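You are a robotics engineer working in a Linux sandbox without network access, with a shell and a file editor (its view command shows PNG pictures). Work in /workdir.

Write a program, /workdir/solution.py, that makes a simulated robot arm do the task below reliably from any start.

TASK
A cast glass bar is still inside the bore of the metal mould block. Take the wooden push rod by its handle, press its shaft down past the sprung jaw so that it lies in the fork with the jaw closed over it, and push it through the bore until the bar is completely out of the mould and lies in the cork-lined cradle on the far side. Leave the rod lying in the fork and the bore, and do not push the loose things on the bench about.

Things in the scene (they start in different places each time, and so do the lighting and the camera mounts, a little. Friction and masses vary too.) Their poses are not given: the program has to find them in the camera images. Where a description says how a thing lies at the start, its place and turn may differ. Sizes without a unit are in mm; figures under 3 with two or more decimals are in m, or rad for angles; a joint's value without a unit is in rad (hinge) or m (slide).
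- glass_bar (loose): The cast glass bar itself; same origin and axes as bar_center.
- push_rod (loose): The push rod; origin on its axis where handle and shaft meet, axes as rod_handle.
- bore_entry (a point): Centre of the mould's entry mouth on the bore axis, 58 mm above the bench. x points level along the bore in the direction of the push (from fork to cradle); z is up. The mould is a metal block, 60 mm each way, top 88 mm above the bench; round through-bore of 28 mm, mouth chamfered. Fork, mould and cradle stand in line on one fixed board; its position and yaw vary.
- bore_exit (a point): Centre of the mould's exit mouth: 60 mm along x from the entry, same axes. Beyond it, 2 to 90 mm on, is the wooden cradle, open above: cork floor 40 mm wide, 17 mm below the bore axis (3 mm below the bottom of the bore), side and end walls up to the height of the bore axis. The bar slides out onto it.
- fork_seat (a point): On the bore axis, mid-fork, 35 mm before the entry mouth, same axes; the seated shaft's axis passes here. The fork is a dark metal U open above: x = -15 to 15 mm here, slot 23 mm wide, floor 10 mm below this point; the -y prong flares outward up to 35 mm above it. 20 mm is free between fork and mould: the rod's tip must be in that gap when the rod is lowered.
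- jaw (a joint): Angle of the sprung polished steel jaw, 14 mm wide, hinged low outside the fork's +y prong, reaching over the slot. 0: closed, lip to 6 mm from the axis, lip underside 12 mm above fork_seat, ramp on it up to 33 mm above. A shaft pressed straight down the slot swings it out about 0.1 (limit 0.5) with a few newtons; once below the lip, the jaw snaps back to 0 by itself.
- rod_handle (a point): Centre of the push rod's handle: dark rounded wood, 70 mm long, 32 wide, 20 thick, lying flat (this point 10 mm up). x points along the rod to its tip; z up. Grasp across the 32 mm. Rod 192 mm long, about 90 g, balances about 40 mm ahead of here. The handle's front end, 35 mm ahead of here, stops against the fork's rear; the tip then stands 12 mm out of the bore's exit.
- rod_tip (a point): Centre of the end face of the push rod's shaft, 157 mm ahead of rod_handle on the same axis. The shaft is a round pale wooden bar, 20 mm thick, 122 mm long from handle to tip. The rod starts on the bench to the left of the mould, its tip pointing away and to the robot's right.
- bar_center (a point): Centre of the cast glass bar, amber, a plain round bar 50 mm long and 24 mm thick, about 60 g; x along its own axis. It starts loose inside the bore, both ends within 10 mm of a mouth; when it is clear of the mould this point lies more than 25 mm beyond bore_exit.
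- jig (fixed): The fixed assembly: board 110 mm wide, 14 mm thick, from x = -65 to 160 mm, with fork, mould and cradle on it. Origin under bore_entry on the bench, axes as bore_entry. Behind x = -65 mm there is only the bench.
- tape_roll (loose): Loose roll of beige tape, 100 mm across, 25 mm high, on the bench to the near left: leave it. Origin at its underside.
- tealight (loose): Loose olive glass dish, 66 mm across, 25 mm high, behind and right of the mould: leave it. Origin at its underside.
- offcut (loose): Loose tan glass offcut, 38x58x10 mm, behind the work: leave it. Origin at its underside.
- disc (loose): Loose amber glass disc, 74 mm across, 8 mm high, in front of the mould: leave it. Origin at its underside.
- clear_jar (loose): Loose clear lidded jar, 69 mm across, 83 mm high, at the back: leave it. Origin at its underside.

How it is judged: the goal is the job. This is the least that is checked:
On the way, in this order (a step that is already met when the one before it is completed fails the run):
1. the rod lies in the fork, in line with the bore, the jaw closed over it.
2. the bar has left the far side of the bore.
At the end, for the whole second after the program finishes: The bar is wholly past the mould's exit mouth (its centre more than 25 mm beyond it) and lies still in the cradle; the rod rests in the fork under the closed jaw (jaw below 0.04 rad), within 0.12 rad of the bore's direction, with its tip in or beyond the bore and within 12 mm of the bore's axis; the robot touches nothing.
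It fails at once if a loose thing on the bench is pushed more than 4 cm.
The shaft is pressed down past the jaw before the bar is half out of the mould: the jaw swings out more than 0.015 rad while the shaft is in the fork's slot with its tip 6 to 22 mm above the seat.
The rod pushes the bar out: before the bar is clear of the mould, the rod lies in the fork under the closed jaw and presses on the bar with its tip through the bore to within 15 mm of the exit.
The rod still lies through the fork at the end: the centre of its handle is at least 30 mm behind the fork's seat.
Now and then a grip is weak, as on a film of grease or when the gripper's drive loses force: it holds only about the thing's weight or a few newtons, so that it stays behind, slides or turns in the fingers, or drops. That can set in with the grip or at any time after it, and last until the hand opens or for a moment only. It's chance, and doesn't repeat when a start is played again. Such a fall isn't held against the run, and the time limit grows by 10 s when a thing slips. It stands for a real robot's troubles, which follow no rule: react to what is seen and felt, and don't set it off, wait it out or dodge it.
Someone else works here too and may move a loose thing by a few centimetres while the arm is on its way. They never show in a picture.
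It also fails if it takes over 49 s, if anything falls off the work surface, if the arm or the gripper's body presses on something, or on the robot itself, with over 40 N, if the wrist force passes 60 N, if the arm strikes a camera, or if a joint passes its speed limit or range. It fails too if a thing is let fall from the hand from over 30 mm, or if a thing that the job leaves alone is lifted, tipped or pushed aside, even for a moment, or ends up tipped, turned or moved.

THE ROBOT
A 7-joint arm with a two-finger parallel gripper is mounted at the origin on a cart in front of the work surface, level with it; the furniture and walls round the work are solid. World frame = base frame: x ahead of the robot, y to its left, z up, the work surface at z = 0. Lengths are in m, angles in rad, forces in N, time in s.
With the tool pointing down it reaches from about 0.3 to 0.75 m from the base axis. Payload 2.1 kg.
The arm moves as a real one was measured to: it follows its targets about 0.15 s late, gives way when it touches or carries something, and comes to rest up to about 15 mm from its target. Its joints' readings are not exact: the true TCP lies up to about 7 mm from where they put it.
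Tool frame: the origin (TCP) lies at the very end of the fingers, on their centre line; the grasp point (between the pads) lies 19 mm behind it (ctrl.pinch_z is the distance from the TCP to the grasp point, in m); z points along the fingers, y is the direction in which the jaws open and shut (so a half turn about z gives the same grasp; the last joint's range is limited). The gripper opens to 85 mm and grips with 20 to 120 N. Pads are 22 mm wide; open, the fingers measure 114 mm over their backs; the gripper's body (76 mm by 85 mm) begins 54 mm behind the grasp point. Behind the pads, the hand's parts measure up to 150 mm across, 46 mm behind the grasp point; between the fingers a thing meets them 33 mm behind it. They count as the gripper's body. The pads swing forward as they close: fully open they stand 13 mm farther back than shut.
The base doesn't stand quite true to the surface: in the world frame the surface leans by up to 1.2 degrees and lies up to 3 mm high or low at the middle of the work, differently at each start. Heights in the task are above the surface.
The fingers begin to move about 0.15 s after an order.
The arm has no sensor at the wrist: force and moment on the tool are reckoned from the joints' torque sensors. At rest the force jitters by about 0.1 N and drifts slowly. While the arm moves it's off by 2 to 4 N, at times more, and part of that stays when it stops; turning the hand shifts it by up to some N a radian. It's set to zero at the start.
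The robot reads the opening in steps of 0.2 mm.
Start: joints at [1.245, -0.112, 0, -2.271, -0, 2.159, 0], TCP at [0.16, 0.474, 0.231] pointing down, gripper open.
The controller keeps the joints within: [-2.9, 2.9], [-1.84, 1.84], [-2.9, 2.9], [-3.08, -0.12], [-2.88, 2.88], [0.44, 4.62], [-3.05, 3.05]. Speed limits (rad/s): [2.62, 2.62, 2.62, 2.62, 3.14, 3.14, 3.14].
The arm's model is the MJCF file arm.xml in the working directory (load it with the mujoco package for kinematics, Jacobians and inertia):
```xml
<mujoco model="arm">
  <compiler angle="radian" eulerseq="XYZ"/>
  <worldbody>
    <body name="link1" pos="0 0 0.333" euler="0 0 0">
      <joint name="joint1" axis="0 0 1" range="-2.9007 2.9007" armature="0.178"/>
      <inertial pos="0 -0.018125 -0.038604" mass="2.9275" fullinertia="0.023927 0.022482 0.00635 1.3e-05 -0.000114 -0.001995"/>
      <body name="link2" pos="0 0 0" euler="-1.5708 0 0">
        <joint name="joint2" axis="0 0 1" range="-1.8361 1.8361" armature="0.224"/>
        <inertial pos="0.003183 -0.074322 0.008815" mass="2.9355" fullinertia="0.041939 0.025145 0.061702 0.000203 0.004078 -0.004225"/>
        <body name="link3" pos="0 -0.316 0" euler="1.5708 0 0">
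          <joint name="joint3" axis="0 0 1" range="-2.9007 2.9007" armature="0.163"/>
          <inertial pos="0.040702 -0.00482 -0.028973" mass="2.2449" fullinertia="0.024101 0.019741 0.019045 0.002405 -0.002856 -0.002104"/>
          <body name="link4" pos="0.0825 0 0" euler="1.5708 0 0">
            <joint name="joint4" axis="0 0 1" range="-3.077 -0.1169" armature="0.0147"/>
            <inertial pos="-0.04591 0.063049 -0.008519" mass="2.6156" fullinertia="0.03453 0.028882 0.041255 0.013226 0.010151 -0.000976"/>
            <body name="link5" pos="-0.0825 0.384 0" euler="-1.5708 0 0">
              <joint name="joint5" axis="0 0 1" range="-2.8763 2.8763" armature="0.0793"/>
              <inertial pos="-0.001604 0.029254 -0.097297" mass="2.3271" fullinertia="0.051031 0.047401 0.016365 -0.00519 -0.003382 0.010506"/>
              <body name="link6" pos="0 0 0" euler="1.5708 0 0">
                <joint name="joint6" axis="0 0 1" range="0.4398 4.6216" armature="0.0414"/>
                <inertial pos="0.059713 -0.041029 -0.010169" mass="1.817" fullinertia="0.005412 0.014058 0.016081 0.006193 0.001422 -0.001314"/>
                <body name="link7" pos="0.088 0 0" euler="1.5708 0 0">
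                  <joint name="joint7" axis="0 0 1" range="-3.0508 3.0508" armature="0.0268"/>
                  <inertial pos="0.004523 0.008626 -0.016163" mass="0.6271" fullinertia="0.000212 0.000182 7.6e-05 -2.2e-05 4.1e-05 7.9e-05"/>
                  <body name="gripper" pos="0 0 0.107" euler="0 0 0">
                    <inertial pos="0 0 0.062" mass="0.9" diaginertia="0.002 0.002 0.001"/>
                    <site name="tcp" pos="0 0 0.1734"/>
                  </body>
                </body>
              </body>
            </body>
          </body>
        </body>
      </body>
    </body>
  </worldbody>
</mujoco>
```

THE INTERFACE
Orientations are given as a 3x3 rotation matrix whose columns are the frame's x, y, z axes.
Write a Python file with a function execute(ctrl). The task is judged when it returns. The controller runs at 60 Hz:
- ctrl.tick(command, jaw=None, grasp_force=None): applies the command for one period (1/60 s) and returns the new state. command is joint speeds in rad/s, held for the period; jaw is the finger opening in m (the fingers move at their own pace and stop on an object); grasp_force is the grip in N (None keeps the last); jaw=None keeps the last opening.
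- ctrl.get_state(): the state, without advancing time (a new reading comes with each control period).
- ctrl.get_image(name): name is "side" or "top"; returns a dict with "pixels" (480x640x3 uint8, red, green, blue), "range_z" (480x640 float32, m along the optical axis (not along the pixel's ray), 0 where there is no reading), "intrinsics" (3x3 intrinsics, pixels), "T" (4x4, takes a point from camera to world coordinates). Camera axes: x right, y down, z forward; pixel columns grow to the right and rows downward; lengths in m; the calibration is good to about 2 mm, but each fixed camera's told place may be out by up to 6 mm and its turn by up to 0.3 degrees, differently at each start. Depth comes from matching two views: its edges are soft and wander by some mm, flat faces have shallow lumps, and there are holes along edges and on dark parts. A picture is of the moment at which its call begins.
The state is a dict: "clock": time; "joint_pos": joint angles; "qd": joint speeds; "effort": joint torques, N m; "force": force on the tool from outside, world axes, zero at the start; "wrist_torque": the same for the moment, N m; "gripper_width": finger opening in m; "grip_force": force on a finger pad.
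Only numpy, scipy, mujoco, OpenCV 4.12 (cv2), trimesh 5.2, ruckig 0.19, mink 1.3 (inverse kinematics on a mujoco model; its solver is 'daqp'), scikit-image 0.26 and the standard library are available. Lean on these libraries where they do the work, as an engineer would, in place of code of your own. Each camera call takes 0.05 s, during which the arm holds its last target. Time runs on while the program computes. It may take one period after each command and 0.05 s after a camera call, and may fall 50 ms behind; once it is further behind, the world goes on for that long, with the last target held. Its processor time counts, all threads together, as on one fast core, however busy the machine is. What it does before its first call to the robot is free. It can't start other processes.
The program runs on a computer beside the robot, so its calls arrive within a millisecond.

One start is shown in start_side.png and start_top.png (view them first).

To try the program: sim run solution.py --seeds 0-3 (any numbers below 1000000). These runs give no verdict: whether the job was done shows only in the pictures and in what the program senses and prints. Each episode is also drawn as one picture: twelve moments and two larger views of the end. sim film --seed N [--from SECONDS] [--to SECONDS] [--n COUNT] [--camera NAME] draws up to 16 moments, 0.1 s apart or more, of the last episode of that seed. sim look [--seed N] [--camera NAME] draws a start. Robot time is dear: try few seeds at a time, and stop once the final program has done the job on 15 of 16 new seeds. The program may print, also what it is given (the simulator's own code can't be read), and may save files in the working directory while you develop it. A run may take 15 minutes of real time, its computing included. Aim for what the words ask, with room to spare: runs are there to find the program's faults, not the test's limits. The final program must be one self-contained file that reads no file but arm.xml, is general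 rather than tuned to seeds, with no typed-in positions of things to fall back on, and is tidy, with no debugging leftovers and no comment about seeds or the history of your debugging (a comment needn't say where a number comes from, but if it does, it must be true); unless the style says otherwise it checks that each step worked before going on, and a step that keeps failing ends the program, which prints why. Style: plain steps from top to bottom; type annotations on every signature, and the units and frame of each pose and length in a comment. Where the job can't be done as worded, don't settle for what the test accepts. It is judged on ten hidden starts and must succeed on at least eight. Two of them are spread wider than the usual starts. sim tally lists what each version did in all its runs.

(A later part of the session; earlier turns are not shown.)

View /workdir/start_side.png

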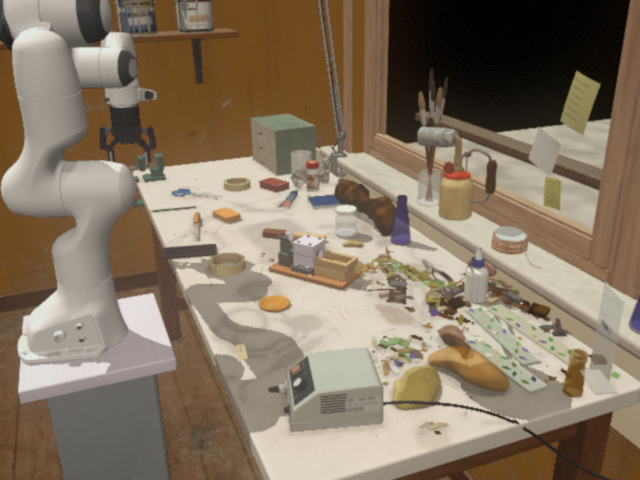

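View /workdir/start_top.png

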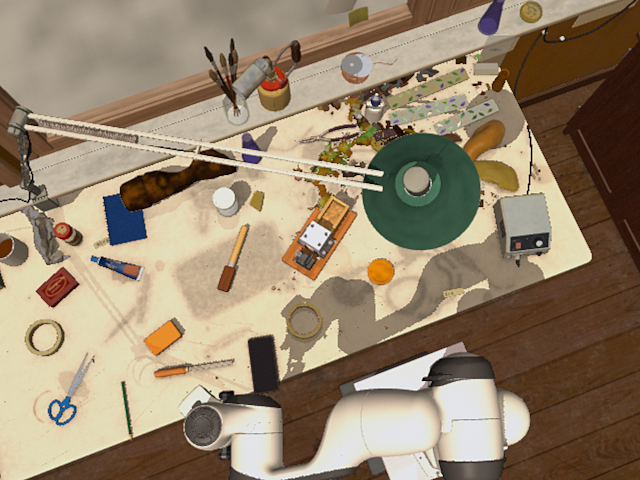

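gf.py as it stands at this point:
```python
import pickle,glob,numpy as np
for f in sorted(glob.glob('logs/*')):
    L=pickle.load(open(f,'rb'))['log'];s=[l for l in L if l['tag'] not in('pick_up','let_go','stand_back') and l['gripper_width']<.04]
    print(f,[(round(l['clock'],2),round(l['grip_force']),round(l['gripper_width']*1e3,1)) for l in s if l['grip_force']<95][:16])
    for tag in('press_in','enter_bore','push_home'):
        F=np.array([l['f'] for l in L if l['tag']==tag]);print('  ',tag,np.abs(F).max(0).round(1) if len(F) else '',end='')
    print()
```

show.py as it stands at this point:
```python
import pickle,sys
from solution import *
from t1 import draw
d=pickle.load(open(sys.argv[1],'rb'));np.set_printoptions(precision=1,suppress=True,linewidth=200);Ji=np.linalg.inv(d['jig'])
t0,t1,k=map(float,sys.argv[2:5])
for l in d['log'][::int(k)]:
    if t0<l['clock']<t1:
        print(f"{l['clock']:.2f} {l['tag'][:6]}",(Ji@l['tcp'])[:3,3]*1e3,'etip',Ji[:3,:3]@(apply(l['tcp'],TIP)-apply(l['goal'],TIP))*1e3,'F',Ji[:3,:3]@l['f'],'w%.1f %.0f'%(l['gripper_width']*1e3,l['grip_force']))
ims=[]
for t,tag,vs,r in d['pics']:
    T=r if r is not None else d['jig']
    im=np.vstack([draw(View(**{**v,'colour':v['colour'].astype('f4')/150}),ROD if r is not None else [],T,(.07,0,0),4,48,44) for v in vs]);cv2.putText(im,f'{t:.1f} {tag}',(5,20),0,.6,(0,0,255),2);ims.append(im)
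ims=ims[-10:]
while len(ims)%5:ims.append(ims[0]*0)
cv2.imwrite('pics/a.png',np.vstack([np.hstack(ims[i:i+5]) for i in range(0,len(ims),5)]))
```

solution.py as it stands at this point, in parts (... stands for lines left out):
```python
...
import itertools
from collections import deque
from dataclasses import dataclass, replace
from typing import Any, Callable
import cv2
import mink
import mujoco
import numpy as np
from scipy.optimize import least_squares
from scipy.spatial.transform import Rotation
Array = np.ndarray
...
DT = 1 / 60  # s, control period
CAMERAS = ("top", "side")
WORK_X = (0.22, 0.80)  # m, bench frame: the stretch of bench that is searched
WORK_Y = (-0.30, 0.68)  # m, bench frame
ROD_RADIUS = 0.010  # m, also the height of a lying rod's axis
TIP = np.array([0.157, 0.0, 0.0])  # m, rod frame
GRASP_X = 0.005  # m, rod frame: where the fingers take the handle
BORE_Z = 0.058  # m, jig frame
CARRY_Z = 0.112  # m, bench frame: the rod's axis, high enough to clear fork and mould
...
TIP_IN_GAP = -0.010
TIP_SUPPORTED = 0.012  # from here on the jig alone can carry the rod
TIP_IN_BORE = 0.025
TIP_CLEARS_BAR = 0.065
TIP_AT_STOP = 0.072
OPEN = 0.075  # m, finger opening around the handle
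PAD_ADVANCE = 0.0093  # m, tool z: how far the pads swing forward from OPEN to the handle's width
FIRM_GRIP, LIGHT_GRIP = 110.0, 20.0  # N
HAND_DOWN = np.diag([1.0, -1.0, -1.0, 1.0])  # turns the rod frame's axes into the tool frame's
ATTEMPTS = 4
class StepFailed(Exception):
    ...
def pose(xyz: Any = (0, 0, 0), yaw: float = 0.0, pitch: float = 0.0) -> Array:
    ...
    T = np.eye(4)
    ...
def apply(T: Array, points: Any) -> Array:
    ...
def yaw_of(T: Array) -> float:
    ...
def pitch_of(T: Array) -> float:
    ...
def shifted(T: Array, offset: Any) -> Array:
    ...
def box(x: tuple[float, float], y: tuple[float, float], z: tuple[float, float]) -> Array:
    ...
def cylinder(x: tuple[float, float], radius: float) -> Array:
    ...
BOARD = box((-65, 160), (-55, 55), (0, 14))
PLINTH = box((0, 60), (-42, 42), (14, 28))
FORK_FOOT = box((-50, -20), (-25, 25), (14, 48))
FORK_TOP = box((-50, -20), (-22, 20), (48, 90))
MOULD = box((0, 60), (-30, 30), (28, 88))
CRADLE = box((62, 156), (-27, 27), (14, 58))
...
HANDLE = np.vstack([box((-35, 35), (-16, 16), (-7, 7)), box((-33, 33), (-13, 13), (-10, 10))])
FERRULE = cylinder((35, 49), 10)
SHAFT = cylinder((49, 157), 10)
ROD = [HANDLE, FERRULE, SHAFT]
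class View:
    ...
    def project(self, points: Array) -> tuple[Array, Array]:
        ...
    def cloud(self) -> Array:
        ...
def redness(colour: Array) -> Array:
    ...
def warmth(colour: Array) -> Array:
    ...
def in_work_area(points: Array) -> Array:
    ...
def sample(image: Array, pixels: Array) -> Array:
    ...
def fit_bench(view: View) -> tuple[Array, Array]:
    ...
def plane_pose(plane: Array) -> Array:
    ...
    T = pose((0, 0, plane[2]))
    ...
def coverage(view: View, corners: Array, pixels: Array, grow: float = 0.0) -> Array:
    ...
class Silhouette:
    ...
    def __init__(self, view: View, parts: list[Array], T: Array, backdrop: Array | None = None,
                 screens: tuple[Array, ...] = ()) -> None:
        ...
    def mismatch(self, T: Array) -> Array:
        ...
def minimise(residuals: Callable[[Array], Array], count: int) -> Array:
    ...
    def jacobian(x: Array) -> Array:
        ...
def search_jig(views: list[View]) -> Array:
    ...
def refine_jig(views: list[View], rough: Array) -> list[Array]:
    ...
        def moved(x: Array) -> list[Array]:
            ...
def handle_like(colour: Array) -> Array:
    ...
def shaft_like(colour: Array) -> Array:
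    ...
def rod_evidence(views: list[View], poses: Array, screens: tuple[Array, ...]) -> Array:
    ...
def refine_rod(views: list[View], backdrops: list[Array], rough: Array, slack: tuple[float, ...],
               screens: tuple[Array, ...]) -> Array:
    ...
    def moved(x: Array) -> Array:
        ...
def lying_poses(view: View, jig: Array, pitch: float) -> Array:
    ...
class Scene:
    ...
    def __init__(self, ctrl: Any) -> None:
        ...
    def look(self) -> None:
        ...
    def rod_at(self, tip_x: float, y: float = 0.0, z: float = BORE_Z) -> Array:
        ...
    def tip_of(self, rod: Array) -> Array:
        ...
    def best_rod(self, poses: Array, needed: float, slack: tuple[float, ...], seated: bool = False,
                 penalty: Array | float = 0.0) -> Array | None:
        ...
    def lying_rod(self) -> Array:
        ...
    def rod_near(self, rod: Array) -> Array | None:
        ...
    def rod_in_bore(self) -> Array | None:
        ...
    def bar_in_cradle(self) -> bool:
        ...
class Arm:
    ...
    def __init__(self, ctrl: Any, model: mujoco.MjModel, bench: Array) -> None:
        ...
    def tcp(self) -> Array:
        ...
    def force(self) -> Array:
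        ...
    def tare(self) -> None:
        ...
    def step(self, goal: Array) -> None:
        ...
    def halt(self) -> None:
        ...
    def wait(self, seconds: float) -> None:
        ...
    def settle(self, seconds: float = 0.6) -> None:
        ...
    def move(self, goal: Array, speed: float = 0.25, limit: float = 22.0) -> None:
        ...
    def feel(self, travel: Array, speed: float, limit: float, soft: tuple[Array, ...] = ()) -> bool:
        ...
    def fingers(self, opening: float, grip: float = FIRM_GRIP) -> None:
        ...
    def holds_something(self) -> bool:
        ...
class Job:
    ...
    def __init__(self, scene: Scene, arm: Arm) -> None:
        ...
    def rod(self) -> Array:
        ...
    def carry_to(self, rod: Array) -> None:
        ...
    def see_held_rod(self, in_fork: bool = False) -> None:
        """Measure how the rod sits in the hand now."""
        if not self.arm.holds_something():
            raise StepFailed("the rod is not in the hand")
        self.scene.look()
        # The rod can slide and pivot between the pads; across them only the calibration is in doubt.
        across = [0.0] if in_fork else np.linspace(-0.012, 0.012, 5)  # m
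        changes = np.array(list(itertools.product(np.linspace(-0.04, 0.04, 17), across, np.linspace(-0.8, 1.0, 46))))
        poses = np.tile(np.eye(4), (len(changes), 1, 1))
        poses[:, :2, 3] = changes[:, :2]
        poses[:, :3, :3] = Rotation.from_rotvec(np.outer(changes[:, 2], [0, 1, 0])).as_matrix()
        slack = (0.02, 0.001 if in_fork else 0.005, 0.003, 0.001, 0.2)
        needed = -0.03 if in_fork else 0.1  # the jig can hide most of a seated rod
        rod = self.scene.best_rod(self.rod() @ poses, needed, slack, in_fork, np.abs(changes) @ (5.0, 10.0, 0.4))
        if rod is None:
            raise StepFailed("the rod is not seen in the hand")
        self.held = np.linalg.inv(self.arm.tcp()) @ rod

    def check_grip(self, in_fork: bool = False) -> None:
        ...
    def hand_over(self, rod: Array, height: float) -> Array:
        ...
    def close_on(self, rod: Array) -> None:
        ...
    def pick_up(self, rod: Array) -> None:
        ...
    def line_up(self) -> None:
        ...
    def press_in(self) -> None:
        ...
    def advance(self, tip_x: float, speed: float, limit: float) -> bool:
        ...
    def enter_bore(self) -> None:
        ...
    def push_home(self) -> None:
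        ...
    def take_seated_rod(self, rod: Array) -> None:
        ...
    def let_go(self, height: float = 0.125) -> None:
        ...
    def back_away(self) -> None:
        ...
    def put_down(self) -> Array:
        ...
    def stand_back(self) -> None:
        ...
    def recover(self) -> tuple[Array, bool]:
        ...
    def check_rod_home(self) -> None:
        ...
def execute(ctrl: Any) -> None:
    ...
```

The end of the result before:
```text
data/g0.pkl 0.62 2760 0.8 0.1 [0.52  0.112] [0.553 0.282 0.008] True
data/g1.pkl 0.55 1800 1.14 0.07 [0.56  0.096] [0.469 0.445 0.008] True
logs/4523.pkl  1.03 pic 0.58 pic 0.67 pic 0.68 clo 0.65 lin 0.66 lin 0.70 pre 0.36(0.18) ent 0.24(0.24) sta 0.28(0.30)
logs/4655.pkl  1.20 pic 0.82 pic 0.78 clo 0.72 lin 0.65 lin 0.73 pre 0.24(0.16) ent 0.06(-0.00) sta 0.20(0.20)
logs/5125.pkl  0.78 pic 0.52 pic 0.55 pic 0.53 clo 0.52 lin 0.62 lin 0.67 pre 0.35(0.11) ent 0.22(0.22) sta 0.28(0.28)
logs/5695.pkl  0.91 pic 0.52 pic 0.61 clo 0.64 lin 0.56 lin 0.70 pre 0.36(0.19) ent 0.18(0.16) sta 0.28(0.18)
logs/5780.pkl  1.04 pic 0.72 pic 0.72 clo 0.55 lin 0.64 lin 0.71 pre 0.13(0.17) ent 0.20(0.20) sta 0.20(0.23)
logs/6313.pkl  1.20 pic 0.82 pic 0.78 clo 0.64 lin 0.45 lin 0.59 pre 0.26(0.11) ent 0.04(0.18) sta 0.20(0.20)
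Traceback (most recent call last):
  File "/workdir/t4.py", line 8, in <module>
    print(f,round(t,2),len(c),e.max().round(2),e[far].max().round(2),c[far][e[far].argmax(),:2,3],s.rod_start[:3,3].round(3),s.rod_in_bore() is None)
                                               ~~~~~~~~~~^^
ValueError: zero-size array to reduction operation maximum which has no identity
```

```bash
cd /workdir; cat > t6.py <<'E'
from solution import *
import pickle,glob
for f in sorted(glob.glob('logs/*')):
    d=pickle.load(open(f,'rb'));sc=(apply(d['jig'],FORK_TOP),apply(d['jig'],MOULD));mk=lambda vs:[View(**{**v,'colour':v['colour'].astype('f4')/150}) for v in vs]
    bd=[];r0=d['pics'][0][3]
    for v in mk(d['pics'][0][2]):
        b=v.colour.copy();o=cv2.convexHull(np.int32(v.project(apply(r0,np.vstack(ROD)))[0].round()));cv2.fillConvexPoly(b,o,(1,1,1));cv2.polylines(b,[o],True,(1,1,1),6);bd.append(b)
    for t,tag,vs,r in d['pics']:
        if tag[:3] not in('pre','ent'): continue
        vs=mk(vs);o=[]
        for dx,p in[(0,0),(0,-.12),(0,-.24),(0,.16),(.01,0),(-.01,0)]:
            T=refine_rod(vs,bd,r@pose((dx,0,0),0,p),(.02,.001,.003,.001,.2),sc);e=(apply(np.linalg.inv(r)@T,TIP)-TIP)*1e3
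            o.append('(%4.1f %4.1f)'%(e[0],e[2]))
        print(f,tag[:3],*o)
E
python t6.py
```

```text
logs/4523.pkl pre ( 0.2  0.4) ( 0.3  0.4) ( 0.2  0.4) ( 0.1  0.3) ( 0.3  0.5) (-2.2  0.4)
logs/4523.pkl ent ( 0.0  0.1) ( 0.0  0.2) ( 0.0  0.4) (-0.0 -0.0) ( 0.0  0.1) (-11.2  2.2)
logs/4655.pkl pre (-0.0  0.0) ( 0.1  0.1) (-0.0  0.2) ( 0.0  0.0) (-0.0  0.1) (-0.1  0.1)
logs/4655.pkl ent (-0.2  0.0) (-0.2 -0.2) (-0.1  0.1) (-0.3 -0.4) (-0.3  0.1) (-15.8  5.3)
logs/5125.pkl pre (-0.0  0.0) (-0.0  0.1) (-0.0  0.1) (-0.1  0.0) ( 0.1  0.0) (-0.0  0.0)
logs/5125.pkl ent ( 0.0  0.1) ( 0.0  0.2) (-0.0  0.2) (-0.0 -0.1) ( 0.0  0.0) (-0.1  0.1)
logs/5695.pkl pre ( 0.0 -0.0) ( 0.0  0.0) ( 0.0  0.1) ( 0.0 -0.0) ( 0.0 -0.0) (-0.0 -0.0)
logs/5695.pkl ent (-0.0 -0.1) (-0.0 -0.0) (-0.0  0.1) (-0.0 -0.3) ( 0.1 -0.1) ( 0.1 -0.2)
logs/5780.pkl pre (-0.1 -0.1) (-0.2  0.1) (-0.3  0.2) (-0.2 -0.1) ( 0.0 -0.0) (-0.1 -0.2)
logs/5780.pkl ent (-0.2  0.0) (-0.1 -0.1) (-0.2  0.2) (-0.2 -0.1) (-0.1 -0.0) (-0.2  0.1)
logs/6313.pkl pre (-0.0 -0.1) (-0.0  0.0) ( 0.0  0.0) ( 0.0 -0.1) (-0.1 -0.1) (-0.3 -0.0)
logs/6313.pkl ent (-0.0 -0.1) ( 0.0  0.1) ( 0.0  0.2) ( 0.0 -0.4) (-0.0 -0.1) (-0.0 -0.3)
```

```bash
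cd /workdir; rm logs/*; sed -i 's/@ (5.0, 10.0, 0.4))/@ (7.0, 10.0, 0.4))/' solution.py
cat > weak.py <<'E'

class _Weak:
    def __init__(s,c):s.c=c;s.n=0;s.done=False
    def __getattr__(s,k):return getattr(s.c,k)
    def tick(s,v,jaw=None,g=None):
        if _tag[0]==PHASE or s.n: s.n+=1
        if s.n>DELAY and not s.done:
            if jaw>0.05:s.done=True
            else: jaw=WIDTH
        return s.c.tick(v,jaw,g)
_ex2=execute
def execute(ctrl):_ex2(_Weak(ctrl))
E
cat > sc.sh <<'E'
(cat solution.py harness.py weak.py; echo "PHASE,DELAY,WIDTH='$1',$2,$3") > dev_$4.py; sim run dev_$4.py --seeds $4
E
sh sc.sh close_on 40 0.0317 10; sh sc.sh line_up 80 0.0317 11; sh sc.sh press_in 5 0.0317 12; python gf.py
```

```text
seed 10: stopped at 49.00 s: out of time (49.0 s, 1.31 s of it while the program computed)
  peaks (forces smoothed over 0.04 s; joint_speed as a share of its limit): {'wrist_N': 12.54, 'joint_speed': 0.4}
  printed:
    0.0 none
    0.0  ev 0.56 tip [-117.3  118.8    8.6] yaw -0.314 pitch -0.007
    jig [0.576 0.078] -1.01
    4.0 pick_up ev 0.26 tip [-117.8  119.6    8.7] yaw -0.291 pitch 0.001
    5.2 pick_up ev 0.36 tip [-118.   119.5    8.6] yaw -0.294 pitch 0.001
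    9.8 close_on ev 0.54 tip [-119.   114.6   44.1] yaw -0.314 pitch -0.006
    Attempt 1 failed at 10.2 s: the grip is weak.
    12.7 let_go ev 0.43 tip [-118.   117.1    8.4] yaw -0.300 pitch 0.001
    13.4 pick_up ev 0.37 tip [-117.9  117.1    8.4] yaw -0.298 pitch 0.002
    17.9 close_on ev 0.54 tip [-117.5  113.2   44. ] yaw -0.299 pitch -0.001
    21.0 line_up ev 0.46 tip [-12.4  86.5 111.8] yaw 0.007 pitch 0.010
    22.9 line_up ev 0.48 tip [-10.2  -2.2 110. ] yaw -0.000 pitch -0.009
    24.0 line_up ev 0.36 tip [ -9.2   0.8 108.5] yaw 0.002 pitch -0.003
    26.0 press_in ev 0.10 tip [-9.   0.5 56.2] yaw -0.000 pitch -0.000
    27.3 none
    Attempt 2 failed at 27.3 s: the rod is not seen in the hand.
    34.2 let_go ev 0.36 tip [-115.8  118.6    8.6] yaw -0.291 pitch 0.001
    35.0 pick_up ev 0.30 tip [-115.9  118.6    8.5] yaw -0.293 pitch 0.001
    39.6 close_on ev 0.54 tip [-116.5  114.9   44.2] yaw -0.291 pitch -0.004
    42.6 line_up ev 0.38 tip [-11.8  86.6 111.2] yaw 0.007 pitch 0.014
    44.5 line_up ev 0.36 tip [-10.   -2.1 110.1] yaw -0.000 pitch -0.009
    45.5 line_up ev 0.36 tip [ -9.3   0.5 108.6] yaw 0.001 pitch -0.005
    47.6 press_in ev 0.04 tip [-8.6  0.2 56.1] yaw -0.000 pitch 0.000
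    48.8 enter_bore ev -0.12 tip [25.9  0.7 56.4] yaw -0.000 pitch 0.008
    logs/5763.pkl
seed 10 drawn, picture: /workdir/pics/film_18_10.png
1 run
seed 11: ran (25.38 s, 0.8 s of it while the program computed)
  peaks (forces smoothed over 0.04 s; joint_speed as a share of its limit): {'wrist_N': 12.04, 'joint_speed': 0.38}
  printed:
    0.0  ev 0.80 tip [-72.7 176.2   9.9] yaw -0.123 pitch -0.001
    jig [ 0.434 -0.   ] -1.08
    3.7 pick_up ev 0.37 tip [-74.6 176.2   9.4] yaw -0.130 pitch -0.000
    5.1 pick_up ev 0.46 tip [-74.6 176.5   9.6] yaw -0.125 pitch -0.000
    9.7 close_on ev 0.40 tip [-74.5 170.6  46.7] yaw -0.121 pitch -0.027
    12.8 line_up ev 0.39 tip [-14.6  86.4 112.3] yaw 0.003 pitch 0.007
    14.3 line_up ev 0.53 tip [-10.8   0.  108.9] yaw 0.001 pitch -0.003
    16.4 press_in ev 0.16 tip [-11.1   0.9  58.2] yaw 0.000 pitch -0.020
    17.7 enter_bore ev -0.02 tip [26.2  2.7 58.6] yaw 0.003 pitch -0.005
    23.9 stand_back ev 0.26 tip [71.   1.9 53.2] yaw -0.010 pitch 0.028
    Done: the bar is in the cradle and the rod lies in the fork and the bore.
    logs/4340.pkl
seed 11 drawn, picture: /workdir/pics/film_19_11.png
1 run
seed 12: ran (44.24 s, 1.29 s of it while the program computed)
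  peaks (forces smoothed over 0.04 s; joint_speed as a share of its limit): {'wrist_N': 13.29, 'joint_speed': 0.33}
  printed:
    0.0  ev 1.20 tip [-113.1  272.8    7.1] yaw 0.635 pitch 0.007
    jig [0.476 0.036] -1.06
    3.5 pick_up ev 0.58 tip [-111.2  267.7    9.3] yaw 0.623 pitch 0.001
    4.7 pick_up ev 0.67 tip [-114.3  271.6    7.5] yaw 0.640 pitch 0.006
    9.2 close_on ev 0.65 tip [-113.8  268.4   44.5] yaw 0.638 pitch 0.013
    12.2 line_up ev 0.43 tip [-10.2  78.9 113.3] yaw -0.004 pitch -0.001
    14.0 line_up ev 0.56 tip [ -9.7  -1.1 109.8] yaw -0.000 pitch -0.006
    16.1 press_in ev 0.16 tip [-7.2  0.  57.7] yaw 0.001 pitch -0.010
    Attempt 1 failed at 16.5 s: the grip is weak.
    22.7 let_go ev 0.68 tip [-117.2  274.9    7.8] yaw 0.617 pitch 0.005
    23.5 pick_up ev 0.71 tip [-117.2  275.     7.7] yaw 0.618 pitch 0.005
    27.9 close_on ev 0.64 tip [-116.5  272.9   43.8] yaw 0.618 pitch 0.019
    30.9 line_up ev 0.49 tip [ -8.4  79.9 112.6] yaw -0.002 pitch 0.009
    32.7 line_up ev 0.62 tip [-10.1  -1.  109.8] yaw -0.000 pitch -0.005
    34.8 press_in ev 0.13 tip [-6.9  0.3 57.6] yaw 0.000 pitch -0.011
    36.0 enter_bore ev 0.02 tip [27.4 -0.1 65.1] yaw -0.002 pitch -0.050
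    42.5 stand_back ev 0.23 tip [72.  -1.1 64.8] yaw -0.033 pitch -0.053
    Done: the bar is in the cradle and the rod lies in the fork and the bore.
    logs/4758.pkl
seed 12 drawn, picture: /workdir/pics/film_20_12.png
1 run
logs/4340.pkl [(8.21, 0, 39.6), (8.22, 0, 37.0), (8.24, 0, 34.4), (8.26, 30, 32.0), (8.28, 85, 30.4), (11.39, 59, 31.1), (11.41, 41, 31.6), (11.43, 37, 31.7), (11.44, 35, 31.9), (11.46, 35, 31.9), (11.47, 35, 31.9), (11.49, 35, 31.9), (11.51, 35, 31.9), (11.53, 35, 31.9), (11.54, 35, 31.9), (11.56, 35, 31.9)]
   press_in [2.2 1.9 2.6]   enter_bore [6.6 3.1 2.7]   push_home [ 6.4 11.5  2. ]
logs/4758.pkl [(7.72, 0, 39.6), (7.74, 0, 37.0), (7.76, 0, 34.4), (7.78, 4, 31.9), (7.79, 81, 30.2), (14.38, 52, 31.0), (14.39, 23, 31.6), (14.41, 15, 31.7), (14.43, 13, 31.7), (14.44, 13, 31.7), (14.46, 12, 31.7), (14.47, 12, 31.7), (14.49, 12, 31.7), (14.51, 12, 31.7), (14.53, 12, 31.7), (14.54, 12, 31.7)]
   press_in [1.9 2.3 2.3]   enter_bore [1.4 3.  2.1]   push_home [7.1 5.1 2.8]
logs/5763.pkl [(8.32, 0, 39.6), (8.34, 0, 37.0), (8.36, 0, 34.4), (8.38, 13, 31.9), (8.39, 80, 30.2), (8.76, 52, 31.0), (8.78, 27, 31.6), (8.79, 21, 31.7), (8.81, 19, 31.7), (8.82, 19, 31.7), (8.84, 19, 31.7), (8.86, 19, 31.7), (8.88, 19, 31.7), (8.89, 19, 31.7), (8.91, 19, 31.7), (8.93, 19, 31.7)]
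   press_in [2.9 1.7 2. ]   enter_bore [3.5 2.4 2.8]   push_home [1.1 0.4 1.5]
```

```bash
cd /workdir; python show.py logs/4758.pkl 34.7 38.5 8; cp pics/a.png pics/b.png; python show.py logs/5763.pkl 0 0 4
```

View /workdir/pics/a.png

View /workdir/pics/b.png

```text
34.72 press_ [-164.5    9.1   52. ] etip [-0.1  0.6 -1.6] F [ 0.4  0.6 -1.3] w29.6 108
34.95 enter_ [-164.4    9.1   52. ] etip [-2.4  0.6 -1.6] F [ 0.7  0.8 -0.7] w29.6 108
35.08 enter_ [-161.3    9.6   52.3] etip [-3.8  0.1 -1.2] F [-1.4  1.5 -2.1] w29.6 108
35.22 enter_ [-154.    10.    52.8] etip [-1.  -0.3 -0.4] F [ 0.7  1.2 -0.8] w29.6 108
35.35 enter_ [-150.5    9.7   52.8] etip [-2.1 -0.3 -0.4] F [-0.6  0.2 -1.5] w29.6 108
35.48 enter_ [-146.2    9.2   52.7] etip [-2.3 -0.4 -0.5] F [-1.2  0.6 -1.2] w29.6 108
35.62 enter_ [-140.5    9.    53. ] etip [-1.2 -0.5 -0.2] F [-1.6  1.8 -0. ] w29.6 108
35.75 enter_ [-136.8    8.7   53. ] etip [-2.  -0.5 -0.1] F [-1.3  0.4  0.4] w29.6 108
35.88 enter_ [-132.     8.7   53.4] etip [ 0.5 -0.3  0.3] F [-0.  -0.7 -1.4] w29.6 108
36.02 enter_ [-130.2    8.8   53.6] etip [2.3 0.  0.5] F [-0.3 -1.5 -1.1] w29.6 108
36.25 push_h [-130.9    8.9   53.5] etip [-3.7  0.3  0.4] F [-1.3 -1.  -0.7] w29.6 108
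36.38 push_h [-125.     8.9   54. ] etip [-3.   0.2  1. ] F [-1.9 -0.1 -2.5] w29.6 108
36.52 push_h [-117.7    8.5   54.6] etip [-1.1  0.   1.6] F [ 0.2 -0.5 -1.3] w29.6 108
36.65 push_h [-115.2    8.3   54.7] etip [-3.9 -0.   1.5] F [-0.5 -0.3 -1.2] w29.6 108
36.78 push_h [-108.5    8.5   54.5] etip [-2.4 -0.1  1.2] F [-0.8 -0.1 -2.8] w29.6 108
36.92 push_h [-102.7    8.6   54. ] etip [-1.9 -0.1  0.6] F [-0.  -0.4 -2.3] w29.6 108
37.05 push_h [-98.7   8.6  53.9] etip [-3.1 -0.2  0.5] F [-1.1 -0.4 -1.1] w29.6 108
37.18 push_h [-92.7   8.3  54. ] etip [-0.4 -0.3  0.5] F [-1.1 -0.5 -0.8] w29.6 108
37.32 push_h [-90.9   8.2  53.8] etip [-0.5 -0.3  0.3] F [ 1.3 -1.6  0.8] w29.6 108
37.45 push_h [-90.6   8.2  53.9] etip [-2.2 -0.4  0.3] F [-0.4 -1.8  0.7] w29.6 108
37.58 push_h [-88.1   8.2  53.9] etip [-1.7 -0.5  0.3] F [-0.8 -1.8  1.1] w29.6 108
37.72 push_h [-85.7   8.1  53.9] etip [-1.3 -0.6  0.3] F [-1.  -1.9  1.6] w29.6 109
37.85 push_h [-84.5   8.1  54. ] etip [-2.  -0.6  0.4] F [-1.8 -3.   1.6] w29.6 109
37.98 push_h [-81.8   8.   54. ] etip [-1.3 -0.7  0.4] F [-2.1 -2.5  2. ] w29.6 109
38.12 push_h [-80.6   8.   54. ] etip [-2.  -0.7  0.3] F [-3.9 -3.4  1.6] w29.6 109
38.25 push_h [-80.5   7.9  54. ] etip [-2.9 -0.7  0.2] F [-7.4 -3.6  2.4] w29.6 109
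38.38 let_go [-80.4   7.9  54. ] etip [-2.9 -0.7  0.1] F [-8.9 -4.1  3.3] w29.6 109
```

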